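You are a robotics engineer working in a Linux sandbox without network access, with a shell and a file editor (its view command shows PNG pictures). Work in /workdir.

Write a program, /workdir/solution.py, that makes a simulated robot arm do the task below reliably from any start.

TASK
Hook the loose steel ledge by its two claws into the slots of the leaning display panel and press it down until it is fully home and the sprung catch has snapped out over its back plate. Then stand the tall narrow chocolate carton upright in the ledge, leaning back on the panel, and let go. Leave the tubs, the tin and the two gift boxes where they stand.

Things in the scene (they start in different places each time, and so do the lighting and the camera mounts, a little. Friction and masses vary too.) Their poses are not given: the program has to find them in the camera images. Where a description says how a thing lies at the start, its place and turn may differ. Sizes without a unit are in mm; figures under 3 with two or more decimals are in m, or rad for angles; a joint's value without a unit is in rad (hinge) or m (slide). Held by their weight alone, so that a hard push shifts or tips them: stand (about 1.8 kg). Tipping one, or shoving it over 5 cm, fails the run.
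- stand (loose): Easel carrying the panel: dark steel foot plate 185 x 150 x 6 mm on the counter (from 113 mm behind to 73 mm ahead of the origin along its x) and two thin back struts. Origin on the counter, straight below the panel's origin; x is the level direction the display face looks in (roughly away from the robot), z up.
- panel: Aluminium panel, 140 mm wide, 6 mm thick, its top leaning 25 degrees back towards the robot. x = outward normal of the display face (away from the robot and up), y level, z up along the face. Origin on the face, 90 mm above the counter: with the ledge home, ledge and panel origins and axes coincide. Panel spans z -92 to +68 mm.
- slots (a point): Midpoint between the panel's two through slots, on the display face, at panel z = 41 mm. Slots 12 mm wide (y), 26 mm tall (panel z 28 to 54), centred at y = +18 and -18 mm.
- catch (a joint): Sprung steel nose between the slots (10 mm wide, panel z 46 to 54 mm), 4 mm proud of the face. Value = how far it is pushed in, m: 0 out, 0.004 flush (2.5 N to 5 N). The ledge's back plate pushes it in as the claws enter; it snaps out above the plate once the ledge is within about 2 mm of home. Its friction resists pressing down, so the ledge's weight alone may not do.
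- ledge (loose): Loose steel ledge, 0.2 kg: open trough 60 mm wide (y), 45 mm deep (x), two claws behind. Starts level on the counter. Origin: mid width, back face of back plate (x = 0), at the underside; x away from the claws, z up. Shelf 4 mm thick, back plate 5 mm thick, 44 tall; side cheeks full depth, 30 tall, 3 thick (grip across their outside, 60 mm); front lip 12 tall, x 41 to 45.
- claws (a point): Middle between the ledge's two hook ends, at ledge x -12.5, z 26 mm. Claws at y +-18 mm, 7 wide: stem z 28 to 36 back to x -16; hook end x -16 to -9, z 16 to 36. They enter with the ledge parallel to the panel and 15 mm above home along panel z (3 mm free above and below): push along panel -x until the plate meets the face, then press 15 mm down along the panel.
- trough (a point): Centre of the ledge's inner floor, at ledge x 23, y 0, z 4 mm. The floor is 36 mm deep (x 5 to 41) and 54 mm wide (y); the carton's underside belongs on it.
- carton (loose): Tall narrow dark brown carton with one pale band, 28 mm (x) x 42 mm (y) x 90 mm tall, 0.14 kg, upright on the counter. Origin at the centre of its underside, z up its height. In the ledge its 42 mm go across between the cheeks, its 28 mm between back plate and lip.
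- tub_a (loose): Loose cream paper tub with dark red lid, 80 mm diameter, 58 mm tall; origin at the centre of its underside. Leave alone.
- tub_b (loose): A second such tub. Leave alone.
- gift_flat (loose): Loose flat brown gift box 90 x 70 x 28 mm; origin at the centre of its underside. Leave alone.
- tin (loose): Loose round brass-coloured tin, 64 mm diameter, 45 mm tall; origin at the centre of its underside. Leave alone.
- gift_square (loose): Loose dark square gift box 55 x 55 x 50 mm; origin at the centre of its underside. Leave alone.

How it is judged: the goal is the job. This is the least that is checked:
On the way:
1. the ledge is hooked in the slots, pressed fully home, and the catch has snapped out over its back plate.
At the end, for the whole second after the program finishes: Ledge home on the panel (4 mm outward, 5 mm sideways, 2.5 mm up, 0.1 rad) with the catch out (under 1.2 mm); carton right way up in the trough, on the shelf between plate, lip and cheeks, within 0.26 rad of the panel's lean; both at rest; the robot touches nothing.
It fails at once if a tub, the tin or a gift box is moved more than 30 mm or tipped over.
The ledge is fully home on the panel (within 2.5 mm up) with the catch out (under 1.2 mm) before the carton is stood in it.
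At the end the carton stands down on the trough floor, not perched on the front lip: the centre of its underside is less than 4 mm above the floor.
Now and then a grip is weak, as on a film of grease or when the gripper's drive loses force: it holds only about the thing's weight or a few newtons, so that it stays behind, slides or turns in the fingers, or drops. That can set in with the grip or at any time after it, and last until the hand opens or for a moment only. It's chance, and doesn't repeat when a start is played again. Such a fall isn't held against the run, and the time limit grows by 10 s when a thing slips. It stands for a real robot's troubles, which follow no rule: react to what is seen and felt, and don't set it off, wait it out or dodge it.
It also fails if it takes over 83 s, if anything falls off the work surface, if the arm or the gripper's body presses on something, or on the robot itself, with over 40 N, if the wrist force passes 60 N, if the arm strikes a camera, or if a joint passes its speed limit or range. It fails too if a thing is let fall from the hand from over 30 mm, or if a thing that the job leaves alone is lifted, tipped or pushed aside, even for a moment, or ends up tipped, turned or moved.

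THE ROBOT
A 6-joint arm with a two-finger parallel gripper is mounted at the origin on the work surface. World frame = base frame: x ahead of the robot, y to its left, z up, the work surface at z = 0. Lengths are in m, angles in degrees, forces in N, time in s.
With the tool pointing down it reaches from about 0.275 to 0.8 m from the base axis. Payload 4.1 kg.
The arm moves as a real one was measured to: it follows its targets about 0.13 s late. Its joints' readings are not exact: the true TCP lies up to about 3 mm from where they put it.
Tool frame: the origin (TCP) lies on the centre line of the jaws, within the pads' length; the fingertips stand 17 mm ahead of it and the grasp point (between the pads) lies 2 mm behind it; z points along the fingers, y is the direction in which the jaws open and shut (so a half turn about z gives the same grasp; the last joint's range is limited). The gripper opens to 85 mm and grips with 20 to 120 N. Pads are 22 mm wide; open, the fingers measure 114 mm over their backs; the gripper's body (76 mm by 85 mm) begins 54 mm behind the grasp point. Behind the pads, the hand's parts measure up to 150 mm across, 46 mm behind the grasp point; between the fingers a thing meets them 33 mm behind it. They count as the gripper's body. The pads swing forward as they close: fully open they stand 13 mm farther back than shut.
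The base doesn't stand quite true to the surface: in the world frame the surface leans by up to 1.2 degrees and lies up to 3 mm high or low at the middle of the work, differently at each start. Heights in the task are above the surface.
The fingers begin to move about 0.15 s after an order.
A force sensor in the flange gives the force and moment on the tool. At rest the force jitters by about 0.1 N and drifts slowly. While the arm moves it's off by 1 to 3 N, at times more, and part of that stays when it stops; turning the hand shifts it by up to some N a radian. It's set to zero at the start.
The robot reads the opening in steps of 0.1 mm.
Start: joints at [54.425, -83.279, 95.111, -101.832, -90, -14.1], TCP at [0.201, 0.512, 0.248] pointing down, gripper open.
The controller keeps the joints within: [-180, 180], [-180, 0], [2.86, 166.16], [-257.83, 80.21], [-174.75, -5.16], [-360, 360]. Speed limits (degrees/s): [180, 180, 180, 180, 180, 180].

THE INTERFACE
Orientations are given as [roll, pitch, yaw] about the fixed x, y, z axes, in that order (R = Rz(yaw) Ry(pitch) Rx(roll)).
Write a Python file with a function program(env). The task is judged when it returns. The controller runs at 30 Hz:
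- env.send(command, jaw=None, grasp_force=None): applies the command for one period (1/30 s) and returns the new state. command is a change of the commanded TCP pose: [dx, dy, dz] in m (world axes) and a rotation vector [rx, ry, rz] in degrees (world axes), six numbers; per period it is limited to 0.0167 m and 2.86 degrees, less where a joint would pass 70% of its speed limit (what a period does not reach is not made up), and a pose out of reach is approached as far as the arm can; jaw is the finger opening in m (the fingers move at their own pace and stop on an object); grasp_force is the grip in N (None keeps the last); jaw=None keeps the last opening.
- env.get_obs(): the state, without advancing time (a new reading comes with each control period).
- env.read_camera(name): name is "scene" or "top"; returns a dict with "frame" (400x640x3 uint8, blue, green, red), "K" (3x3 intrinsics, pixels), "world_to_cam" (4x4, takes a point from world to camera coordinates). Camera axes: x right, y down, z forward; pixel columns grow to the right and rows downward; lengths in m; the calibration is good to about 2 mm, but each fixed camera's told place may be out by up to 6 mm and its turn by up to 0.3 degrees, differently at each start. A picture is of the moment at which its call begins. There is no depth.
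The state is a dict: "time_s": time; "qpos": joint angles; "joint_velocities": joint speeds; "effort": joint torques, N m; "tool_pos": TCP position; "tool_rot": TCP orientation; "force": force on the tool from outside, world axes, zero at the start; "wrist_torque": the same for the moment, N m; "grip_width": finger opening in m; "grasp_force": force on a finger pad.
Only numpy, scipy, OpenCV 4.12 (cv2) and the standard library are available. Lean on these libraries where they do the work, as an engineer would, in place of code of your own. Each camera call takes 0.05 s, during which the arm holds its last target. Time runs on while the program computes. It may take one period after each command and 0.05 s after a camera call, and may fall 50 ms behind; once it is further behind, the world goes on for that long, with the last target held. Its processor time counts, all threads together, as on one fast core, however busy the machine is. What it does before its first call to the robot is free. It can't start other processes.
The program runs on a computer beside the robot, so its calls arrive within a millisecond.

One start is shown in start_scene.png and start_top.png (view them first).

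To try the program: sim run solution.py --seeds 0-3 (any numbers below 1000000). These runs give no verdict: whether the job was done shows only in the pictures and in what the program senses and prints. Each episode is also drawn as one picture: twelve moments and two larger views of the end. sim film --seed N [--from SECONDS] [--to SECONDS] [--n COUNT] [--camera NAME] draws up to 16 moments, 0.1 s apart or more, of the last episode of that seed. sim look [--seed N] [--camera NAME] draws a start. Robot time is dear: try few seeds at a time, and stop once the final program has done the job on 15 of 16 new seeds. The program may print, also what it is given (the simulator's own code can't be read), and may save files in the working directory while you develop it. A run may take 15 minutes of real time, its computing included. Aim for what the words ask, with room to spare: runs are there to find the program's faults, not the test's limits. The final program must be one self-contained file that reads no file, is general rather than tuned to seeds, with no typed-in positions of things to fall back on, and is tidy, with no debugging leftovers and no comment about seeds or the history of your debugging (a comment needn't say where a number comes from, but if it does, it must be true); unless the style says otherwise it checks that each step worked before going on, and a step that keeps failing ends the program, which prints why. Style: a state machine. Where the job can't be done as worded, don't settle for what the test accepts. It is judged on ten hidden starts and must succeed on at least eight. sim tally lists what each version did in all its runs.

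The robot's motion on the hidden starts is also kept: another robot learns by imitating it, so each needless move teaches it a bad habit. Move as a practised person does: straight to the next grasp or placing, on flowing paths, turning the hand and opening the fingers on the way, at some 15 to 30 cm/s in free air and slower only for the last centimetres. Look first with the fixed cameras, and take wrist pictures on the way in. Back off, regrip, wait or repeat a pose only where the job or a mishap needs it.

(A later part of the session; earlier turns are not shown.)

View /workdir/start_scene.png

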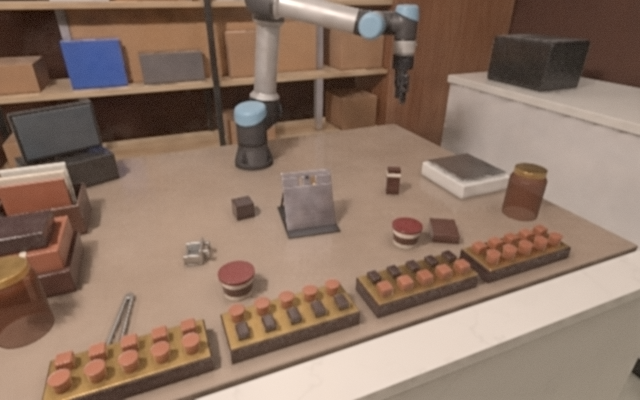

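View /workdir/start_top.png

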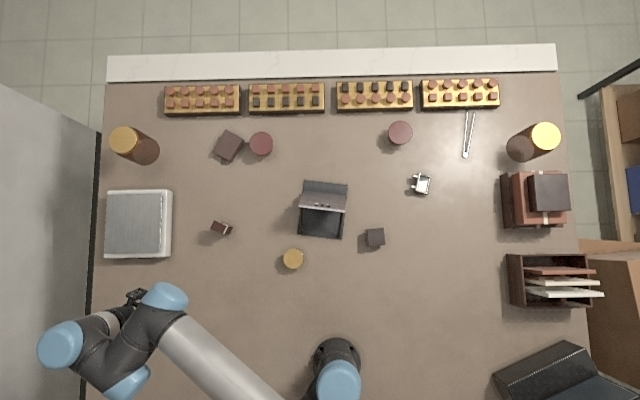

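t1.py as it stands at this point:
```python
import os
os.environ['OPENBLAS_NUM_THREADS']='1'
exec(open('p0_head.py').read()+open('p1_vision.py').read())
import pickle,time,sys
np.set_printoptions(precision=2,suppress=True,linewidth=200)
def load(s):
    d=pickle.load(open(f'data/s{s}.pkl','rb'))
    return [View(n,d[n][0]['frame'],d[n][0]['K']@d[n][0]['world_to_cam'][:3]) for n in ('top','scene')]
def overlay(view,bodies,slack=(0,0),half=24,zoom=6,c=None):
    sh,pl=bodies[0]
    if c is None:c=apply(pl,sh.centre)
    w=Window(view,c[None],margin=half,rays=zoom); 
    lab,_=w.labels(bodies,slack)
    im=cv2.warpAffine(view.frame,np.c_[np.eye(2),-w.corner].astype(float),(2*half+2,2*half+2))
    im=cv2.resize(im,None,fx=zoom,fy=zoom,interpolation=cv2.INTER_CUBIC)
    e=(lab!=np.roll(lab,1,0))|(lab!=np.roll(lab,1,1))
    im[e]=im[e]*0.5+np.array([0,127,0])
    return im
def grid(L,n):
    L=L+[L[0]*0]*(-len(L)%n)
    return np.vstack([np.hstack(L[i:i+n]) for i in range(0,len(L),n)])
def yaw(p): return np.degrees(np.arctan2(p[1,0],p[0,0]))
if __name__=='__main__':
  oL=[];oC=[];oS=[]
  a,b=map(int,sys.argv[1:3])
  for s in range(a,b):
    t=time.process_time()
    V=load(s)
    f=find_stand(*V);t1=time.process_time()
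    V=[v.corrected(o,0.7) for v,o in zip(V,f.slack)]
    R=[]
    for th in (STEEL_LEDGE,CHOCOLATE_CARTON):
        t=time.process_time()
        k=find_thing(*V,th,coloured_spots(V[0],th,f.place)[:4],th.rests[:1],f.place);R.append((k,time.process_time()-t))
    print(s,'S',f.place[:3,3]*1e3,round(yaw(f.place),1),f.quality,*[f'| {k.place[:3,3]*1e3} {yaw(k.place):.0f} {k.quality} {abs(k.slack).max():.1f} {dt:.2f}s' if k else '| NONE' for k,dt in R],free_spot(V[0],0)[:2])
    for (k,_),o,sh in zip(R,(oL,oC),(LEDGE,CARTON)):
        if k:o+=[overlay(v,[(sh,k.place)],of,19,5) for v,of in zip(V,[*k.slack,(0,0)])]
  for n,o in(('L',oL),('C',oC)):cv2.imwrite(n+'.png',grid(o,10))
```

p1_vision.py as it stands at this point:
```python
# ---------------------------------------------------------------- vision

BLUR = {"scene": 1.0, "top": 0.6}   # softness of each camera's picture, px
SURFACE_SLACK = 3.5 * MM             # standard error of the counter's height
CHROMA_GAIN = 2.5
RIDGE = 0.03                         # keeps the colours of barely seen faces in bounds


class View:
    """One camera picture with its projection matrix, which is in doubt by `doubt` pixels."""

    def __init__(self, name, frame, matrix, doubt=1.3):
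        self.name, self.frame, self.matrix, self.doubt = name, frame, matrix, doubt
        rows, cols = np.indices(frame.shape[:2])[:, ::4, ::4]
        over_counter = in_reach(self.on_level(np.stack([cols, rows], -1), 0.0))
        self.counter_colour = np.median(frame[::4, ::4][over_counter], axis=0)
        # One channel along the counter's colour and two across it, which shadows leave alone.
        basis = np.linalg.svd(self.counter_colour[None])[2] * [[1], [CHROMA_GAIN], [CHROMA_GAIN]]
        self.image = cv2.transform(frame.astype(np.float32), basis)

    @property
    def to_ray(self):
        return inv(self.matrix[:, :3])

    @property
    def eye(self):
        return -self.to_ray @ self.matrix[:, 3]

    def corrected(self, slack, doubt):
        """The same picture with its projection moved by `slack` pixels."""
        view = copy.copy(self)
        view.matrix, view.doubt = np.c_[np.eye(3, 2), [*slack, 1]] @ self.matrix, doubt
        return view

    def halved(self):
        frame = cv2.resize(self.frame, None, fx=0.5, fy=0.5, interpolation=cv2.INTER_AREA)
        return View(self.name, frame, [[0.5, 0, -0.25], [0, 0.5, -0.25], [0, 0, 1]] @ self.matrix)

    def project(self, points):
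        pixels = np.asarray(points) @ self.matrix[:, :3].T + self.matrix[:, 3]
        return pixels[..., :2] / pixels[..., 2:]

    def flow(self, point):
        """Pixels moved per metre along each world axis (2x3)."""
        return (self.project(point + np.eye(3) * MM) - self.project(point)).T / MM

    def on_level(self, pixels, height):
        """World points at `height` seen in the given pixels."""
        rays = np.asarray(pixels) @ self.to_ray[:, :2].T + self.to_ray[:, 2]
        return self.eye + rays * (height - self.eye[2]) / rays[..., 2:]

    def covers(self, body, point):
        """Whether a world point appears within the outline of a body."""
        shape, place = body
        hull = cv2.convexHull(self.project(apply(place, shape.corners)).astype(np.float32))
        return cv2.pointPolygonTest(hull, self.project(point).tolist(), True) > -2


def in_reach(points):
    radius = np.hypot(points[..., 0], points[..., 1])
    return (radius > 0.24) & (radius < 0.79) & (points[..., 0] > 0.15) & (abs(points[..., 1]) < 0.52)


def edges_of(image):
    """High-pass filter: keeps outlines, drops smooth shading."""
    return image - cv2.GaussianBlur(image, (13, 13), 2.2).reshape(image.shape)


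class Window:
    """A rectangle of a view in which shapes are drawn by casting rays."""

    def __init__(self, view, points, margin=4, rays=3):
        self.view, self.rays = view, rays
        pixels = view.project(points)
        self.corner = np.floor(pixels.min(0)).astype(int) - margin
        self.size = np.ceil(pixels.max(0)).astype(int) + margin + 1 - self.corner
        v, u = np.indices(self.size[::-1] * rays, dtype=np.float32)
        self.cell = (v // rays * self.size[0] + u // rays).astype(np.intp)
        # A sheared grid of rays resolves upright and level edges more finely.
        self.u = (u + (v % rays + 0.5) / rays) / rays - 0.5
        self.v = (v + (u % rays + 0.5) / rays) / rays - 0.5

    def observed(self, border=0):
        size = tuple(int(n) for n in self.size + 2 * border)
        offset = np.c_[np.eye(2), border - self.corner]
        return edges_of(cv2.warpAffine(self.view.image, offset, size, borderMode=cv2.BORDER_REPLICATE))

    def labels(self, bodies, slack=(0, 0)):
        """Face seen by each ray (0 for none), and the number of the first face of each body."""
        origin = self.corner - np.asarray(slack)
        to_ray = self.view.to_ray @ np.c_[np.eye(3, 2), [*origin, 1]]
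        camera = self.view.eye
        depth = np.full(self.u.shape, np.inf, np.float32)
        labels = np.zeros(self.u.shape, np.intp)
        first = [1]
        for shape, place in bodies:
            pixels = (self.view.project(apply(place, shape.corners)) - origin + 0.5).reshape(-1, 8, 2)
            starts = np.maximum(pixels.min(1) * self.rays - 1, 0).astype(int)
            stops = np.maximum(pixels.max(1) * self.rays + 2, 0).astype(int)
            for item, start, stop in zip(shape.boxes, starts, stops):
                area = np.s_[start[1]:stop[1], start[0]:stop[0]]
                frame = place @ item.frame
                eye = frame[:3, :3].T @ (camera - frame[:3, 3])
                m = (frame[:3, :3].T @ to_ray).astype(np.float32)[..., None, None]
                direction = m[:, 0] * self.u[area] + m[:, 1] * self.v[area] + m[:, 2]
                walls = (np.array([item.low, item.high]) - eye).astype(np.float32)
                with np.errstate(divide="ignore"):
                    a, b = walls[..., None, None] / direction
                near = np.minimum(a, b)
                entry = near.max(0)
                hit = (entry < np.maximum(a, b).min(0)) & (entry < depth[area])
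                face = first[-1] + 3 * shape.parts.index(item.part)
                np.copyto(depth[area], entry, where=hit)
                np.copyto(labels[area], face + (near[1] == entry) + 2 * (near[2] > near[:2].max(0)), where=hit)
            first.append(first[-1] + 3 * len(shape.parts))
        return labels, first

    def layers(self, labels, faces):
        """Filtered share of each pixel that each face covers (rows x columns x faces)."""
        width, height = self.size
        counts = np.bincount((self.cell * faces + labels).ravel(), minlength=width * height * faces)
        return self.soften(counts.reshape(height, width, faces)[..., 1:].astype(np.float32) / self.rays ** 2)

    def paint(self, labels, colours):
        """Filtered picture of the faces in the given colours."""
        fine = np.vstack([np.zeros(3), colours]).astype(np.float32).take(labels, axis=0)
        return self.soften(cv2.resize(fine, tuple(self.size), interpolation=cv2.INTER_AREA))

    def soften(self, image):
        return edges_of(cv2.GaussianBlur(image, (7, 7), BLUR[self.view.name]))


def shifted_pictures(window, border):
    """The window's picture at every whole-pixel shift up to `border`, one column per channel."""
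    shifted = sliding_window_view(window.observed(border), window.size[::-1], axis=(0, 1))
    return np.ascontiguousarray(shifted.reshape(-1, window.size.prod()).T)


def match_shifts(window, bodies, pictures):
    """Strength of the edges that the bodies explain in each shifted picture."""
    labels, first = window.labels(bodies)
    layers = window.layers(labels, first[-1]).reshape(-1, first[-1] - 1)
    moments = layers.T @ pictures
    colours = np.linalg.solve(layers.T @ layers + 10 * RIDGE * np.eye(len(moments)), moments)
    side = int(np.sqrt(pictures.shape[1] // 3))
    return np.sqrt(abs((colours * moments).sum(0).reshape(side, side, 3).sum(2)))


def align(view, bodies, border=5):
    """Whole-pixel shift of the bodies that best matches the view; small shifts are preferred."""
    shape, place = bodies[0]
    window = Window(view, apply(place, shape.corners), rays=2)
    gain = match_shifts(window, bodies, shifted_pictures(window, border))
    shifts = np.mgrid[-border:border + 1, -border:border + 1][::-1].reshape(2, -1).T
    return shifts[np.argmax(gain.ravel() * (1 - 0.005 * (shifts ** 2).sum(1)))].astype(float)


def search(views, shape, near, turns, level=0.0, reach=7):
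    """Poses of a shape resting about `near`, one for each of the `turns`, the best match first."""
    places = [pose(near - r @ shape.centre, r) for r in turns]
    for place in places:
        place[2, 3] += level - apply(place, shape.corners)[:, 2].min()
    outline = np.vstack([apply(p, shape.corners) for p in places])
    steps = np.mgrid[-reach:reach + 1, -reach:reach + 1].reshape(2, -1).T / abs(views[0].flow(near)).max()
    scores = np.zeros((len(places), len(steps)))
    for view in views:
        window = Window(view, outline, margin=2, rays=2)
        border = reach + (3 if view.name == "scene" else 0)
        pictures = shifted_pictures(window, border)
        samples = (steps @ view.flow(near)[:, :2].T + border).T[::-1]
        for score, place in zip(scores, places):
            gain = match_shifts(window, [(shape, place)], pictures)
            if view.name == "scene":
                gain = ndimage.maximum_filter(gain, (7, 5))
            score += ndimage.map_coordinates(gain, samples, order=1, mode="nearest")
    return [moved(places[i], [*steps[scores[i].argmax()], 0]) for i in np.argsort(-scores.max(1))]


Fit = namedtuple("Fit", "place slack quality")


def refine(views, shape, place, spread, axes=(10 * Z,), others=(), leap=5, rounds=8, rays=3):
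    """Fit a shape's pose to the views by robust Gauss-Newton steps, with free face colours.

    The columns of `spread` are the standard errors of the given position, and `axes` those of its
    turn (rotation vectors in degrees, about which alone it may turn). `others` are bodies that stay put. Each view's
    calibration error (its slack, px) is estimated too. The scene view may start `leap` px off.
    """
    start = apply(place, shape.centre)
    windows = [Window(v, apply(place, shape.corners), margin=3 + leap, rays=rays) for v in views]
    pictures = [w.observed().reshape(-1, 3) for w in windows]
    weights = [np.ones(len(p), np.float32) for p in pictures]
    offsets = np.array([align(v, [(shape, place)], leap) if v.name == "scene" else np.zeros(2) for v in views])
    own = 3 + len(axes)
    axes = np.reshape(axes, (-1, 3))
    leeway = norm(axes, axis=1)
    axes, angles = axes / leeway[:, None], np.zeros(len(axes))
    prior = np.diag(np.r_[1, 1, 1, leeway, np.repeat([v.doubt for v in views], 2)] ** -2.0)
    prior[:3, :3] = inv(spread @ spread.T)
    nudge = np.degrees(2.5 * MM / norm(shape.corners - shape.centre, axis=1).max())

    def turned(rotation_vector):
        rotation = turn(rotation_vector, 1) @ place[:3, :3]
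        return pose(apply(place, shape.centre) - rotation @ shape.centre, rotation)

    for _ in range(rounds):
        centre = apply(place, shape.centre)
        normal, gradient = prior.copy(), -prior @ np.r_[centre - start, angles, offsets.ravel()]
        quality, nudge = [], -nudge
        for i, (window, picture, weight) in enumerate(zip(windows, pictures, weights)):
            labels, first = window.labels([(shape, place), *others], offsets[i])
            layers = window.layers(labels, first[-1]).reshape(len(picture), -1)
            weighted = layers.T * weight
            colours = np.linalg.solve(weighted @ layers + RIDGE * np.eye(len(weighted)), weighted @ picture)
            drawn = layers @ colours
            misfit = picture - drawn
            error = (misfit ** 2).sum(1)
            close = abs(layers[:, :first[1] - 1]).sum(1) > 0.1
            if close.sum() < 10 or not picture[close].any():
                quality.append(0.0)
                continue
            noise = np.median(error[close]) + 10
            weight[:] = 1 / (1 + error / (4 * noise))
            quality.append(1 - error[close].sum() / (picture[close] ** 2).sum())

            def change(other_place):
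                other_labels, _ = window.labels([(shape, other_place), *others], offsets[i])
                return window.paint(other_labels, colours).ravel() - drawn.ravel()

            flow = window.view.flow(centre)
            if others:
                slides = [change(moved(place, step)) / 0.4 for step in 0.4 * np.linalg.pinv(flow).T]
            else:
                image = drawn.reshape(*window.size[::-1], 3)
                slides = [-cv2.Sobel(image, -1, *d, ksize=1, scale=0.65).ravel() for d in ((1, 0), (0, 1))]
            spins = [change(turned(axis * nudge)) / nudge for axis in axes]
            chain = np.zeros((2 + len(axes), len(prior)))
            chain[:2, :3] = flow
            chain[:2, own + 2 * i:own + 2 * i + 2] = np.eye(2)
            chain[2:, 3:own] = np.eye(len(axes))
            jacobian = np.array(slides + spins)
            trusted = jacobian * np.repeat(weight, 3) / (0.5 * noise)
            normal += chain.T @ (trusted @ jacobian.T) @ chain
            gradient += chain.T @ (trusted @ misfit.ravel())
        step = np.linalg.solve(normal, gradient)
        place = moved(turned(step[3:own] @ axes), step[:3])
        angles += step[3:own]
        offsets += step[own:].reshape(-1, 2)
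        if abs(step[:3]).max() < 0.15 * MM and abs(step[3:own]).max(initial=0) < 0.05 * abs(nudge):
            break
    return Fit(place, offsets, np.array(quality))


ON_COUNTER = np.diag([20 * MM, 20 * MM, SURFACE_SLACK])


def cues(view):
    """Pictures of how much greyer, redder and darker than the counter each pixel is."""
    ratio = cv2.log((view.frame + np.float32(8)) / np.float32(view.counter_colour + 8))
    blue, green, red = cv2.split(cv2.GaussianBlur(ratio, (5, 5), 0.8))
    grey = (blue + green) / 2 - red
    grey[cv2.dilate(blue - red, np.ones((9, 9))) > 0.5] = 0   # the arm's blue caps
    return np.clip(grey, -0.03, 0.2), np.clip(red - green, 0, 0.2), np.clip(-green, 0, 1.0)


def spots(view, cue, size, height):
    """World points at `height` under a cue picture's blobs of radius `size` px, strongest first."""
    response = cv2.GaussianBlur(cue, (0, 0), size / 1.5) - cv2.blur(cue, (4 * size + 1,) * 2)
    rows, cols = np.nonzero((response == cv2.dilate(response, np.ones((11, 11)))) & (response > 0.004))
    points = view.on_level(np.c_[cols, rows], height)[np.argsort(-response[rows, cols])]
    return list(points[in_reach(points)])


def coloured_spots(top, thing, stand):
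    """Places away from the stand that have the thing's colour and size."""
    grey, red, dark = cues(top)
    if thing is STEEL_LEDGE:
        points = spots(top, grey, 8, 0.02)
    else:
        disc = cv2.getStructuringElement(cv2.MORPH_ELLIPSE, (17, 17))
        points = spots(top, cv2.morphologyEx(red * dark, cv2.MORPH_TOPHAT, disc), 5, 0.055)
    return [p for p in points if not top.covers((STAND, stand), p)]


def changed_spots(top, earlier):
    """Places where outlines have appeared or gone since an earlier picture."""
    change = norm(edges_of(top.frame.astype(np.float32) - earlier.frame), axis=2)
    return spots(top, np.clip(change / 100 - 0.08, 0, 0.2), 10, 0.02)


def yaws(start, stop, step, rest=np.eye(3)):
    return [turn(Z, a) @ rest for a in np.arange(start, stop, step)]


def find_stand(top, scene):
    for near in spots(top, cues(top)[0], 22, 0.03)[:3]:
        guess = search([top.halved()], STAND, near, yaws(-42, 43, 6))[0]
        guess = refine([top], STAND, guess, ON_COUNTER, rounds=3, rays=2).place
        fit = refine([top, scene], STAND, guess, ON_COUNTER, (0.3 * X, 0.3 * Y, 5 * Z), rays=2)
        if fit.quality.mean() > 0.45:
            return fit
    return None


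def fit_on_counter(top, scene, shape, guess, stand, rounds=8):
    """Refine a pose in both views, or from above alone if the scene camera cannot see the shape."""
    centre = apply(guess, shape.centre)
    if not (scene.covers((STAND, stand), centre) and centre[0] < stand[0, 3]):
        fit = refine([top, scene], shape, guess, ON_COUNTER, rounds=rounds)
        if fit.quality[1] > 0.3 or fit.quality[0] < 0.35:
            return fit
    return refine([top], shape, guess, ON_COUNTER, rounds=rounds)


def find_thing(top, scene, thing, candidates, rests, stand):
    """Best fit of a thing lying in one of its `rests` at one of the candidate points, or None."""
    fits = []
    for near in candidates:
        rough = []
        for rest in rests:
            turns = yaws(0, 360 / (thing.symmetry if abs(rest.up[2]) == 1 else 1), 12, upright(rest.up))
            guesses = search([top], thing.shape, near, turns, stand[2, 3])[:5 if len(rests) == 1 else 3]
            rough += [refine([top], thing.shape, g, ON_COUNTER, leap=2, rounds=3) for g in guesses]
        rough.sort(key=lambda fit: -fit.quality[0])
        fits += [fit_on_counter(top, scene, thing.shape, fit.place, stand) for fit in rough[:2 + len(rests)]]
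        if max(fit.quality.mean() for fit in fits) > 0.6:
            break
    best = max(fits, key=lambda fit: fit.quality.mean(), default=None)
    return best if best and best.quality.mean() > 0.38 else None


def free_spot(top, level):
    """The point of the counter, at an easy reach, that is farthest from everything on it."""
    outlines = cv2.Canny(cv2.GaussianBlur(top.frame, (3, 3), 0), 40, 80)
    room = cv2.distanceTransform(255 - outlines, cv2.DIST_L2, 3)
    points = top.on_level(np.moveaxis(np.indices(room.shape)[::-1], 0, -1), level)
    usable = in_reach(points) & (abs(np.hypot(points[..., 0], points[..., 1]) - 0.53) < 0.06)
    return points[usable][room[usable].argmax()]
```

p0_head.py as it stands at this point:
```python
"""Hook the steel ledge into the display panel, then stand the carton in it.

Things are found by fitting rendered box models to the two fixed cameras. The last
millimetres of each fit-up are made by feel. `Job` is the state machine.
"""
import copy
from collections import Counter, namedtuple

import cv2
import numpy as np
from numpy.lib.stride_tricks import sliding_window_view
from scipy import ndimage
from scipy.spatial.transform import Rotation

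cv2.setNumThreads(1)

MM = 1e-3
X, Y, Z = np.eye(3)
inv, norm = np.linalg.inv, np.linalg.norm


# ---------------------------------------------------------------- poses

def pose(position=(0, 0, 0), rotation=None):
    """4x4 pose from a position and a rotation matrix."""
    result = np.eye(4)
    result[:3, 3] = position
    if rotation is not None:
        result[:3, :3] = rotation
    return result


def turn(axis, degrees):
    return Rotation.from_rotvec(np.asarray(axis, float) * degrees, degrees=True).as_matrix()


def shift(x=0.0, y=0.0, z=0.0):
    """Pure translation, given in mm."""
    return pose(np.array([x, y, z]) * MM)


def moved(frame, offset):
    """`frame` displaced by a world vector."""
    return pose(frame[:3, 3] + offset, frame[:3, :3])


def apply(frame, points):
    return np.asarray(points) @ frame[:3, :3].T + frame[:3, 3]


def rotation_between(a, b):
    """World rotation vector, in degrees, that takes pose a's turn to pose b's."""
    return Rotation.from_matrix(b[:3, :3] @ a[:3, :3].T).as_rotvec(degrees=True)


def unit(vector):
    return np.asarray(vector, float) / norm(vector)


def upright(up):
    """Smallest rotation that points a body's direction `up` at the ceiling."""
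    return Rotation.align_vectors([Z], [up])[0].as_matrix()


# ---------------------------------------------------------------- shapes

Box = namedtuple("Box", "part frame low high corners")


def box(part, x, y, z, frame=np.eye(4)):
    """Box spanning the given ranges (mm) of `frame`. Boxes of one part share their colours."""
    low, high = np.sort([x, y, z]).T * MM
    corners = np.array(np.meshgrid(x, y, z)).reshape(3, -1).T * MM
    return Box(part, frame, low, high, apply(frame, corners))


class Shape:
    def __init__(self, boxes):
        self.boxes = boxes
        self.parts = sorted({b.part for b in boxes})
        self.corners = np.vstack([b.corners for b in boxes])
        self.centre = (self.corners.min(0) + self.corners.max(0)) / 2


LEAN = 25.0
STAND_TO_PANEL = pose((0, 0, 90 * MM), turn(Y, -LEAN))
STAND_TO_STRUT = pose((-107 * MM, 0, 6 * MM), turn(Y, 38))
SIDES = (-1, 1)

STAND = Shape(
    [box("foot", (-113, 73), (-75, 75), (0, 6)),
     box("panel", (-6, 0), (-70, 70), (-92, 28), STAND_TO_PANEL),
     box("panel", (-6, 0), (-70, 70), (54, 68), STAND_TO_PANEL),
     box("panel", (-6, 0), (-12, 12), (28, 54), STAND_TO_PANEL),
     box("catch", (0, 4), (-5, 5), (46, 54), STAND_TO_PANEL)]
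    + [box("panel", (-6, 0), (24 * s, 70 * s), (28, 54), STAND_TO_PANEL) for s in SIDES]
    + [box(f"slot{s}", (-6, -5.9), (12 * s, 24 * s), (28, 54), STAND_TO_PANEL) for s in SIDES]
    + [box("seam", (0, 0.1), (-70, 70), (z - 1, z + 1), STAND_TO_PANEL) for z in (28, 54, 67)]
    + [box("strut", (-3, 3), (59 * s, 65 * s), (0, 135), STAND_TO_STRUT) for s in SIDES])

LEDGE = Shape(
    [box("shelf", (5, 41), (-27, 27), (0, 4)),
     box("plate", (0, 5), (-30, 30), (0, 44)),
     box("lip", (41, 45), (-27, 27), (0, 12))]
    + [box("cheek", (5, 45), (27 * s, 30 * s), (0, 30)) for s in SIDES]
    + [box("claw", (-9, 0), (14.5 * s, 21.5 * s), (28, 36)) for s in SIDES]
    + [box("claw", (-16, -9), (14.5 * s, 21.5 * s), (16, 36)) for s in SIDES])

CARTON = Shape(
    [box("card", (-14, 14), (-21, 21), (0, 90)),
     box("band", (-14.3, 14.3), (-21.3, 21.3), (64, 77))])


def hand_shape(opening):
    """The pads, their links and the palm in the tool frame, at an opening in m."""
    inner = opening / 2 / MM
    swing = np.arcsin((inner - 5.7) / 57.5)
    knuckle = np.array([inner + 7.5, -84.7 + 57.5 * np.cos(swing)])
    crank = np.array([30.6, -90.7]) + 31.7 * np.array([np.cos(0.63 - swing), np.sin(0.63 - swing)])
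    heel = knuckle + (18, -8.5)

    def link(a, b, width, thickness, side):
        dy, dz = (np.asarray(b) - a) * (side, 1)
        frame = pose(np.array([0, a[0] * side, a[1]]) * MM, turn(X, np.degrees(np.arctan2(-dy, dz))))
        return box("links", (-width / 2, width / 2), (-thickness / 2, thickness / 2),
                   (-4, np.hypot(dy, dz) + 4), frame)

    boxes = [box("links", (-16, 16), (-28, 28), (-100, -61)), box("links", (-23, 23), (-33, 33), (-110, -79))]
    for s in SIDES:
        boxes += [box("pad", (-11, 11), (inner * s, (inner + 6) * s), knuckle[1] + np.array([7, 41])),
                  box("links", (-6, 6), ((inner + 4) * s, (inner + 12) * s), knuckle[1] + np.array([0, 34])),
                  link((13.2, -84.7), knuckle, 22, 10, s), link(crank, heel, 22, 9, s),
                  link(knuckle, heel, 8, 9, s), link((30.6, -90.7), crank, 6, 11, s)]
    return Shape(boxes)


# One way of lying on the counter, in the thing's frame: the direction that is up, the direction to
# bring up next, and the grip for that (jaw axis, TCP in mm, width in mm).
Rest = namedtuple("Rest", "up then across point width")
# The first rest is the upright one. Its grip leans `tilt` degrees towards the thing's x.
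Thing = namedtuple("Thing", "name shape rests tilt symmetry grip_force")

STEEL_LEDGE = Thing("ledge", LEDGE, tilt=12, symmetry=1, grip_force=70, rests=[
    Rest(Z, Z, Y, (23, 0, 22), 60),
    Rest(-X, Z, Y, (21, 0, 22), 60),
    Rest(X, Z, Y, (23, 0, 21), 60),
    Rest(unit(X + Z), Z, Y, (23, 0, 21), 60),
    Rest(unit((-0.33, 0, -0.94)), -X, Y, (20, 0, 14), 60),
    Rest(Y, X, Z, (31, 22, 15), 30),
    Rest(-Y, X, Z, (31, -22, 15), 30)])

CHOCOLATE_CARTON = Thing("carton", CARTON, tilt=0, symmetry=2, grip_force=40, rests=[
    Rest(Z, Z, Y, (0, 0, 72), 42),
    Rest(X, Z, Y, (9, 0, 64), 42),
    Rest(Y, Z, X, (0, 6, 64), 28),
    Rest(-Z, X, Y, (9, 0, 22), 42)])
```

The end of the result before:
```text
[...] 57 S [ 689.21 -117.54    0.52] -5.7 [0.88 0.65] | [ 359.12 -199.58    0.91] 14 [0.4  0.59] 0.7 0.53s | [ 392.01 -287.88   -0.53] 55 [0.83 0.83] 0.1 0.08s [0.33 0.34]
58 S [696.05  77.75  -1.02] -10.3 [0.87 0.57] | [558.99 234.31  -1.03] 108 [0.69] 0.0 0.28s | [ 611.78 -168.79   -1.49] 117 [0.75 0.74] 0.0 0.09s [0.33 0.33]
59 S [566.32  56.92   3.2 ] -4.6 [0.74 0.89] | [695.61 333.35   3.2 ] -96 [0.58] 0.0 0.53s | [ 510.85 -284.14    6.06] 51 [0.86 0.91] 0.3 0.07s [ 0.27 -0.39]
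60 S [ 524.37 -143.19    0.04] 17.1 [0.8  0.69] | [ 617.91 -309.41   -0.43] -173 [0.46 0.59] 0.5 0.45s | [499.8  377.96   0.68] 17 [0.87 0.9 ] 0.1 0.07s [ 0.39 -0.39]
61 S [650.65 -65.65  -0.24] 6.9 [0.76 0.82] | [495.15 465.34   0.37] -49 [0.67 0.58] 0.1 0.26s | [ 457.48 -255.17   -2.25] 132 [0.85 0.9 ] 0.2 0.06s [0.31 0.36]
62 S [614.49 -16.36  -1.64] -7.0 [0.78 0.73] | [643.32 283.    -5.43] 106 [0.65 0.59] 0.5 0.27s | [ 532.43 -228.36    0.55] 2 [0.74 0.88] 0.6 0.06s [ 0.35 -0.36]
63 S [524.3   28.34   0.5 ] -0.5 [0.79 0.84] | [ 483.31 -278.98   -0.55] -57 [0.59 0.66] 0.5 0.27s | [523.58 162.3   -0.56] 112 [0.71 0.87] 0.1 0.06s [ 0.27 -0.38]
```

```bash
cd /workdir; python3 - <<'E'
s=open('p1_vision.py').read()
a=s.index('def coloured_spots');b=s.index('def changed_spots')
s=s[:a]+'''def own_colour(top, thing):
    """Picture of how much each pixel has the thing's colour."""
    grey, red, dark = cues(top)
    if thing is STEEL_LEDGE:
        return grey
    disc = cv2.getStructuringElement(cv2.MORPH_ELLIPSE, (17, 17))
    return cv2.morphologyEx(red * dark, cv2.MORPH_TOPHAT, disc)


def colour_contrast(top, colour, shape, place):
    """How much more of a colour there is within a shape's outline than around it."""
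    window = Window(top, apply(place, shape.corners), margin=5, rays=1)
    inside = window.labels([(shape, place)])[0] > 0
    values = cv2.warpAffine(colour, np.c_[np.eye(2), -window.corner], tuple(window.size))
    return values[inside].mean() - np.median(values[~inside])


'''+s[b:]
a=s.index('def find_thing');b=s.index('def free_spot')
s=s[:a]+'''def find_thing(top, scene, thing, rests, stand, hints=()):
    """Fit of a thing lying in one of its `rests`, at a hinted point or a spot of its colour; or None."""
    colour = own_colour(top, thing)
    coloured = spots(top, colour, *((8, 0.02) if thing is STEEL_LEDGE else (5, 0.055)))
    fits = []
    for near in [*hints, *[p for p in coloured if not top.covers((STAND, stand), p)][:3]]:
        rough = []
        for rest in rests:
            turns = yaws(0, 360 / (thing.symmetry if abs(rest.up[2]) == 1 else 1), 12, upright(rest.up))
            guesses = search([top], thing.shape, near, turns, stand[2, 3])[:5 if len(rests) == 1 else 3]
            rough += [refine([top], thing.shape, g, ON_COUNTER, leap=2, rounds=3) for g in guesses]
        DBG.append((near[:2],[round(float(colour_contrast(top, colour, thing.shape, f.place)),3) for f in rough]))
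        rough = [f for f in rough if colour_contrast(top, colour, thing.shape, f.place) > thing.contrast]
        rough.sort(key=lambda fit: -fit.quality[0])
        fits += [fit_on_counter(top, scene, thing.shape, f.place, stand) for f in rough[:2 + len(rests)]]
        if any(fit.quality.mean() > 0.5 for fit in fits):
            break
    best = max(fits, key=lambda fit: fit.quality.mean(), default=None)
    return best if best and best.quality.mean() > 0.38 else None

DBG=[]
'''+s[b:]
open('p1_vision.py','w').write(s)
s=open('p0_head.py').read()
s=s.replace("symmetry grip_force\"","symmetry contrast grip_force\"").replace("symmetry=1,","symmetry=1, contrast=0.0,").replace("symmetry=2,","symmetry=2, contrast=0.0,")
open('p0_head.py','w').write(s)
E
cat > t9.py <<'E'
from t1 import *
for s in range(64):
    V=load(s);f=find_stand(*V);V=[v.corrected(o,0.7) for v,o in zip(V,f.slack)];line=f'{s} '
    for th,a in ((STEEL_LEDGE,(8,.02)),(CHOCOLATE_CARTON,(5,.055))):
        col=own_colour(V[0],th)
        for p in [p for p in spots(V[0],col,*a) if not V[0].covers((STAND,f.place),p)][:3]:
            gs=search(V[:1],th.shape,p,yaws(0,360,12))[:3]
            k=max([refine(V[:1],th.shape,g,ON_COUNTER,leap=2,rounds=3) for g in gs],key=lambda k:k.quality[0])
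            line+=f'({p[0]:.2f},{p[1]:.2f} q{k.quality[0]:.2f} c{colour_contrast(V[0],col,th.shape,k.place):.3f}) '
        line+=' || '
    print(line)
E
python3 t9.py
```

```text
0 (0.48,-0.25 q0.75 c0.087) (0.22,0.52 q0.29 c0.083) (0.37,-0.17 q0.36 c0.015)  || (0.62,0.37 q0.51 c0.015) (0.56,0.31 q0.74 c0.032) (0.67,0.37 q0.27 c0.017)  || 
1 (0.60,-0.33 q0.65 c0.083) (0.22,0.50 q0.47 c0.075) (0.41,-0.12 q0.47 c0.011)  || (0.51,0.35 q0.70 c0.103) (0.63,0.38 q0.58 c0.011) (0.66,0.35 q0.56 c0.010)  || 
2 (0.24,0.50 q0.31 c0.062) (0.59,-0.27 q0.68 c0.095) (0.50,0.49 q0.53 c0.011)  || (0.66,0.38 q0.46 c0.028) (0.51,0.25 q0.70 c0.049) (0.61,0.39 q0.57 c0.024)  || 
3 (0.24,0.50 q0.50 c0.083) (0.62,-0.31 q0.56 c0.066) (0.69,0.23 q0.29 c-0.010)  || (0.52,0.26 q0.65 c0.050) (0.72,0.19 q0.37 c0.022) (0.64,0.35 q0.59 c0.019)  || 
4 (0.22,0.50 q0.43 c0.065) (0.59,-0.25 q0.48 c0.075) (0.36,-0.18 q0.57 c0.009)  || (0.50,0.27 q0.80 c0.078) (0.64,0.41 q0.48 c0.019) (0.64,0.37 q0.59 c0.011)  || 
5 (0.51,0.27 q0.42 c0.071) (0.22,0.50 q0.42 c0.063) (0.35,-0.18 q0.35 c0.013)  || (0.38,-0.31 q0.84 c0.045) (0.38,-0.28 q0.84 c0.045) (0.65,0.38 q0.48 c0.009)  || 
6 (0.20,0.50 q0.38 c0.076) (0.51,0.40 q0.59 c0.072) (0.33,-0.15 q0.61 c0.006)  || (0.61,-0.27 q0.74 c0.036) (0.36,0.13 q0.34 c0.004) (0.63,0.28 q0.46 c0.004)  || 
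7 (0.24,0.51 q0.33 c0.057) (0.49,-0.21 q0.57 c0.085) (0.70,0.32 q0.33 c0.008)  || (0.54,0.30 q0.70 c0.045) (0.60,0.35 q0.40 c0.021) (0.70,0.24 q0.37 c0.022)  || 
8 (0.53,0.30 q0.61 c0.102) (0.21,0.48 q0.43 c0.074) (0.35,-0.16 q0.49 c0.013)  || (0.41,-0.30 q0.76 c0.074) (0.66,0.33 q0.48 c0.008) (0.60,0.37 q0.50 c0.010)  || 
9 (0.51,0.39 q0.69 c0.080) (0.22,0.49 q0.44 c0.080) (0.35,-0.15 q0.39 c0.007)  || (0.41,-0.40 q0.88 c0.078) (0.40,-0.36 q0.44 c0.053) (0.65,0.37 q0.48 c0.008)  || 
10 (0.57,-0.29 q0.62 c0.087) (0.20,0.51 q0.45 c0.081) (0.36,-0.19 q0.46 c0.009)  || (0.49,0.27 q0.70 c0.029) (0.36,0.14 q0.36 c0.005) (0.70,0.35 q0.46 c0.005)  || 
11 (0.23,0.49 q0.54 c0.043) (0.36,0.26 q0.55 c0.100) (0.38,-0.16 q0.49 c0.009)  || (0.49,-0.39 q0.86 c0.069) (0.51,-0.43 q0.86 c0.068) (0.59,0.33 q0.59 c0.009)  || 
12 (0.23,0.48 q0.39 c0.076) (0.51,-0.36 q0.70 c0.070) (0.49,-0.51 q0.41 c-0.009)  || (0.53,0.30 q0.82 c0.046) (0.70,-0.24 q0.31 c0.015) (0.71,0.25 q0.29 c0.012)  || 
13 (0.60,-0.29 q0.48 c0.094) (0.21,0.50 q0.44 c0.089) (0.33,-0.14 q0.41 c0.010)  || (0.44,0.25 q0.64 c0.015) (0.36,0.14 q0.35 c0.007) (0.71,0.32 q0.33 c0.006)  || 
14 (0.22,0.49 q0.46 c0.077) (0.57,0.24 q0.56 c0.088) (0.72,-0.12 q0.25 c-0.003)  || (0.40,-0.20 q0.68 c0.052) (0.66,0.39 q0.55 c0.020) (0.66,-0.16 q0.35 c0.012)  || 
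15 (0.23,0.50 q0.42 c0.090) (0.50,0.25 q0.69 c0.069) (0.63,-0.18 q0.26 c-0.016)  || (0.38,-0.18 q0.66 c0.029) (0.38,-0.21 q0.65 c0.029) (0.67,-0.18 q0.33 c0.007)  || 
16 (0.22,0.50 q0.45 c0.086) (0.49,-0.30 q0.69 c0.076) (0.34,-0.18 q0.46 c0.013)  || (0.56,0.30 q0.84 c0.058) (0.69,-0.23 q0.43 c0.010) (0.65,0.43 q0.37 c0.009)  || 
17 (0.51,0.31 q0.46 c0.077) (0.20,0.51 q0.41 c0.067) (0.33,-0.18 q0.30 c0.005)  || (0.53,-0.30 q0.87 c0.041) (0.35,0.11 q0.35 c0.004) (0.71,-0.26 q0.29 c0.007)  || 
18 (0.47,0.19 q0.33 c0.107) (0.25,0.51 q0.36 c0.042) (0.16,0.50 q0.51 c0.002)  || (0.47,-0.28 q0.73 c0.053) (0.66,0.36 q0.55 c0.009) (0.32,0.16 q0.35 c0.008)  || 
19 (0.22,0.50 q0.44 c0.078) (0.40,0.41 q0.69 c0.076) (0.39,-0.18 q0.49 c0.014)  || (0.48,-0.24 q0.64 c0.022) (0.70,-0.17 q0.29 c0.006) (0.32,0.16 q0.40 c0.009)  || 
20 (0.51,0.21 q0.58 c0.102) (0.22,0.47 q0.53 c0.066) (0.33,-0.14 q0.53 c0.020)  || (0.41,-0.31 q0.74 c0.016) (0.42,-0.34 q0.74 c0.016) (0.38,0.15 q0.31 c0.013)  || 
21 (0.20,0.48 q0.44 c0.081) (0.47,0.22 q0.63 c0.073) (0.65,0.28 q0.46 c0.006)  || (0.63,-0.22 q0.81 c0.063) (0.65,0.20 q0.31 c0.003) (0.71,-0.19 q0.28 c0.009)  || 
22 (0.54,0.25 q0.74 c0.087) (0.22,0.50 q0.31 c0.061) (0.66,0.26 q0.55 c-0.003)  || (0.46,-0.29 q0.88 c0.075) (0.48,-0.31 q0.88 c0.074) (0.70,0.21 q0.39 c0.020)  || 
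23 (0.23,0.48 q0.45 c0.089) (0.52,-0.28 q0.59 c0.067) (0.77,-0.13 q0.36 c-0.017)  || (0.42,0.33 q0.83 c0.068) (0.66,0.35 q0.60 c0.016) (0.68,-0.17 q0.42 c0.012)  || 
24 (0.22,0.51 q0.49 c0.075) (0.61,-0.36 q0.64 c0.070) (0.66,0.30 q0.52 c-0.009)  || (0.42,0.36 q0.62 c0.034) (0.70,0.33 q0.45 c0.021) (0.33,0.15 q0.32 c0.011)  || 
25 (0.21,0.49 q0.32 c0.069) (0.53,-0.31 q0.67 c0.056) (0.66,-0.29 q0.24 c-0.024)  || (0.52,0.23 q0.77 c0.031) (0.61,0.34 q0.50 c0.008) (0.69,-0.25 q0.39 c0.005)  || 
26 (0.49,0.21 q0.59 c0.094) (0.20,0.48 q0.45 c0.045) (0.31,-0.18 q0.53 c0.005)  || (0.57,-0.39 q0.79 c0.040) (0.63,0.37 q0.59 c0.012) (0.65,0.34 q0.62 c0.010)  || 
27 (0.50,-0.40 q0.51 c0.110) (0.25,0.49 q0.46 c0.076) (0.16,0.45 q0.36 c-0.007)  || (0.56,0.25 q0.76 c0.046) (0.66,0.34 q0.37 c0.025) (0.66,0.38 q0.38 c0.025)  || 
28 (0.22,0.50 q0.43 c0.084) (0.55,-0.35 q0.64 c0.063) (0.77,-0.15 q0.35 c0.005)  || (0.48,0.32 q0.79 c0.070) (0.71,-0.19 q0.30 c0.012) (0.68,0.26 q0.31 c0.010)  || 
29 (0.49,-0.40 q0.61 c0.113) (0.21,0.49 q0.32 c0.055) (0.70,0.32 q0.40 c-0.005)  || (0.53,0.25 q0.76 c0.035) (0.67,0.21 q0.38 c0.019) (0.67,0.37 q0.56 c0.011)  || 
30 (0.23,0.50 q0.43 c0.089) (0.46,0.41 q0.61 c0.064) (0.53,-0.51 q0.32 c-0.014)  || (0.50,-0.23 q0.67 c0.053) (0.67,-0.22 q0.35 c0.013) (0.71,0.30 q0.39 c0.012)  || 
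31 (0.26,0.49 q0.48 c0.024) (0.51,-0.36 q0.51 c0.058) (0.18,0.48 q0.54 c0.005)  || (0.65,0.34 q0.80 c0.070) (0.65,0.42 q0.25 c0.005) (0.39,0.15 q0.35 c0.009)  || 
32 (0.21,0.51 q0.38 c0.080) (0.38,0.50 q0.31 c0.009) (0.44,0.45 q0.70 c0.029)  || (0.56,-0.38 q0.82 c0.093) (0.55,-0.34 q0.54 c0.068) (0.67,0.37 q0.59 c0.015)  || 
33 (0.20,0.50 q0.42 c0.071) (0.52,-0.25 q0.50 c0.068) (0.36,-0.11 q0.31 c0.017)  || (0.63,0.31 q0.86 c0.049) (0.62,0.28 q0.86 c0.049) (0.34,0.10 q0.36 c0.006)  || 
34 (0.22,0.48 q0.37 c0.070) (0.39,0.37 q0.70 c0.078) (0.65,-0.29 q0.27 c-0.012)  || (0.46,-0.28 q0.71 c0.017) (0.68,-0.24 q0.37 c0.008) (0.31,0.19 q0.30 c0.004)  || 
35 (0.21,0.51 q0.42 c0.069) (0.36,0.22 q0.45 c0.084) (0.38,-0.16 q0.56 c0.004)  || (0.46,-0.23 q0.73 c0.026) (0.46,-0.26 q0.74 c0.026) (0.71,-0.26 q0.43 c0.008)  || 
36 (0.20,0.48 q0.32 c0.058) (0.45,-0.40 q0.57 c0.081) (0.77,-0.07 q0.47 c-0.022)  || (0.44,0.31 q0.83 c0.051) (0.45,0.33 q0.82 c0.050) (0.67,0.37 q0.25 c0.017)  || 
37 (0.37,-0.27 q0.66 c0.085) (0.22,0.48 q0.37 c0.060) (0.35,-0.14 q0.48 c0.006)  || (0.54,0.24 q0.71 c0.035) (0.63,0.36 q0.62 c0.012) (0.33,0.11 q0.30 c0.013)  || 
38 (0.24,0.47 q0.46 c0.087) (0.57,0.23 q0.67 c0.082) (0.15,0.43 q0.26 c-0.017)  || (0.57,-0.35 q0.72 c0.025) (0.66,-0.26 q0.42 c0.010) (0.67,0.35 q0.55 c0.006)  || 
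39 (0.42,0.39 q0.66 c0.100) (0.24,0.50 q0.38 c0.067) (0.64,-0.30 q0.39 c0.002)  || (0.58,-0.32 q0.65 c0.045) (0.68,-0.24 q0.39 c0.010) (0.67,0.33 q0.65 c0.016)  || 
40 (0.45,0.37 q0.65 c0.060) (0.20,0.49 q0.43 c0.071) (0.36,-0.16 q0.47 c0.008)  || (0.46,-0.39 q0.83 c0.048) (0.67,0.38 q0.32 c0.009) (0.62,0.37 q0.45 c0.010)  || 
41 (0.23,0.49 q0.44 c0.076) (0.48,0.39 q0.55 c0.073) (0.77,-0.07 q0.19 c-0.021)  || (0.54,-0.27 q0.72 c0.030) (0.61,0.37 q0.42 c0.012) (0.60,0.41 q0.32 c0.014)  || 
42 (0.23,0.49 q0.33 c0.049) (0.51,-0.31 q0.49 c0.058) (0.39,-0.14 q0.54 c0.005)  || (0.68,-0.23 q0.37 c0.013) (0.51,0.31 q0.79 c0.026) (0.66,0.35 q0.53 c0.008)  || 
43 (0.39,-0.30 q0.61 c0.092) (0.21,0.51 q0.41 c0.054) (0.35,-0.15 q0.43 c0.017)  || (0.58,0.22 q0.88 c0.058) (0.33,0.08 q0.33 c0.004) (0.66,0.41 q0.50 c0.007)  || 
44 (0.63,-0.28 q0.64 c0.092) (0.23,0.48 q0.34 c0.049) (0.69,0.28 q0.46 c-0.008)  || (0.41,0.36 q0.70 c0.034) (0.68,0.32 q0.62 c0.015) (0.71,0.22 q0.31 c0.018)  || 
45 (0.43,0.24 q0.75 c0.089) (0.23,0.50 q0.43 c0.061) (0.34,-0.16 q0.37 c0.014)  || (0.54,-0.23 q0.87 c0.085) (0.70,0.22 q0.43 c0.015) (0.64,0.35 q0.61 c0.014)  || 
46 (0.22,0.48 q0.43 c0.055) (0.52,-0.29 q0.64 c0.069) (0.37,-0.17 q0.65 c0.002)  || (0.54,0.18 q0.72 c0.053) (0.62,0.40 q0.19 c0.011) (0.63,0.35 q0.52 c0.008)  || 
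47 (0.60,-0.22 q0.62 c0.100) (0.21,0.50 q0.32 c0.061) (0.66,0.31 q0.63 c-0.007)  || (0.52,0.17 q0.71 c0.057) (0.68,0.25 q0.39 c0.029) (0.63,0.38 q0.54 c0.016)  || 
48 (0.22,0.49 q0.30 c0.051) (0.56,0.35 q0.77 c0.058) (0.67,0.27 q0.49 c-0.018)  || (0.56,-0.42 q0.88 c0.079) (0.55,-0.39 q0.88 c0.080) (0.63,0.31 q0.56 c0.012)  || 
49 (0.49,-0.29 q0.67 c0.070) (0.69,0.27 q0.37 c0.015) (0.59,0.29 q0.42 c-0.015)  || (0.52,0.25 q0.63 c0.027) (0.68,0.19 q0.34 c0.011) (0.64,0.29 q0.56 c0.010)  || 
50 (0.20,0.51 q0.41 c0.062) (0.59,-0.24 q0.52 c0.075) (0.40,-0.18 q0.62 c0.010)  || (0.47,0.43 q0.87 c0.070) (0.45,0.39 q0.60 c0.069) (0.70,0.34 q0.40 c0.005)  || 
51 (0.55,0.34 q0.47 c0.100) (0.21,0.49 q0.27 c0.052) (0.32,-0.15 q0.55 c0.012)  || (0.56,-0.38 q0.89 c0.070) (0.58,-0.42 q0.88 c0.070) (0.69,0.36 q0.36 c0.019)  || 
52 (0.43,-0.17 q0.51 c0.106) (0.21,0.49 q0.46 c0.066) (0.67,0.31 q0.50 c0.026)  || (0.54,0.47 q0.88 c0.082) (0.53,0.43 q0.42 c0.079) (0.67,-0.23 q0.31 c0.008)  || 
53 (0.20,0.48 q0.42 c0.081) (0.50,0.33 q0.68 c0.086) (0.53,-0.52 q0.41 c0.003)  || (0.55,-0.19 q0.69 c0.058) (0.69,-0.19 q0.38 c0.012) (0.31,-0.15 q0.46 c0.011)  || 
54 (0.21,0.49 q0.39 c0.087) (0.40,0.25 q0.67 c0.089) (0.67,-0.33 q0.24 c-0.001)  || (0.62,-0.36 q0.89 c0.036) (0.66,0.39 q0.45 c0.004) (0.71,0.31 q0.43 c0.004)  || 
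55 (0.22,0.49 q0.42 c0.055) (0.56,0.43 q0.55 c0.071) (0.40,-0.16 q0.40 c0.014)  || (0.53,-0.24 q0.85 c0.037) (0.65,0.29 q0.44 c0.007) (0.72,0.29 q0.52 c0.008)  || 
56 (0.21,0.49 q0.34 c0.065) (0.56,-0.32 q0.82 c0.079) (0.41,-0.14 q0.44 c0.008)  || (0.50,0.33 q0.80 c0.059) (0.41,0.13 q0.31 c0.004) (0.66,0.38 q0.45 c0.007)  || 
57 (0.52,0.24 q0.28 c0.090) (0.23,0.50 q0.45 c0.104) (0.39,-0.20 q0.41 c0.014)  || (0.40,-0.30 q0.82 c0.078) (0.65,0.36 q0.51 c0.008) (0.70,0.37 q0.33 c0.013)  || 
58 (0.22,0.51 q0.42 c0.073) (0.56,0.25 q0.62 c0.090) (0.38,-0.20 q0.53 c0.009)  || (0.62,-0.17 q0.82 c0.024) (0.63,0.39 q0.53 c0.007) (0.69,0.36 q0.55 c0.004)  || 
59 (0.23,0.48 q0.32 c0.055) (0.42,0.22 q0.64 c0.087) (0.68,0.30 q0.55 c-0.005)  || (0.50,-0.27 q0.85 c0.085) (0.52,-0.30 q0.84 c0.085) (0.68,0.20 q0.37 c0.015)  || 
60 (0.23,0.50 q0.47 c0.079) (0.60,-0.31 q0.47 c0.076) (0.25,-0.52 q0.56 c0.001)  || (0.50,0.39 q0.84 c0.034) (0.50,0.35 q0.61 c0.034) (0.40,0.25 q0.42 c0.005)  || 
61 (0.24,0.51 q0.31 c0.068) (0.51,0.45 q0.67 c0.072) (0.15,0.50 q0.45 c0.013)  || (0.45,-0.26 q0.85 c0.053) (0.70,0.23 q0.49 c0.013) (0.64,0.39 q0.56 c0.014)  || 
62 (0.22,0.48 q0.40 c0.043) (0.64,0.31 q0.64 c0.087) (0.77,0.14 q0.55 c0.017)  || (0.54,-0.23 q0.77 c0.032) (0.68,-0.23 q0.50 c0.008) (0.69,0.17 q0.30 c0.008)  || 
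63 (0.20,0.49 q0.40 c0.080) (0.49,-0.30 q0.57 c0.082) (0.76,0.14 q0.20 c0.014)  || (0.51,0.16 q0.71 c0.030) (0.70,0.19 q0.37 c0.010) (0.65,0.33 q0.47 c0.006)  ||
```

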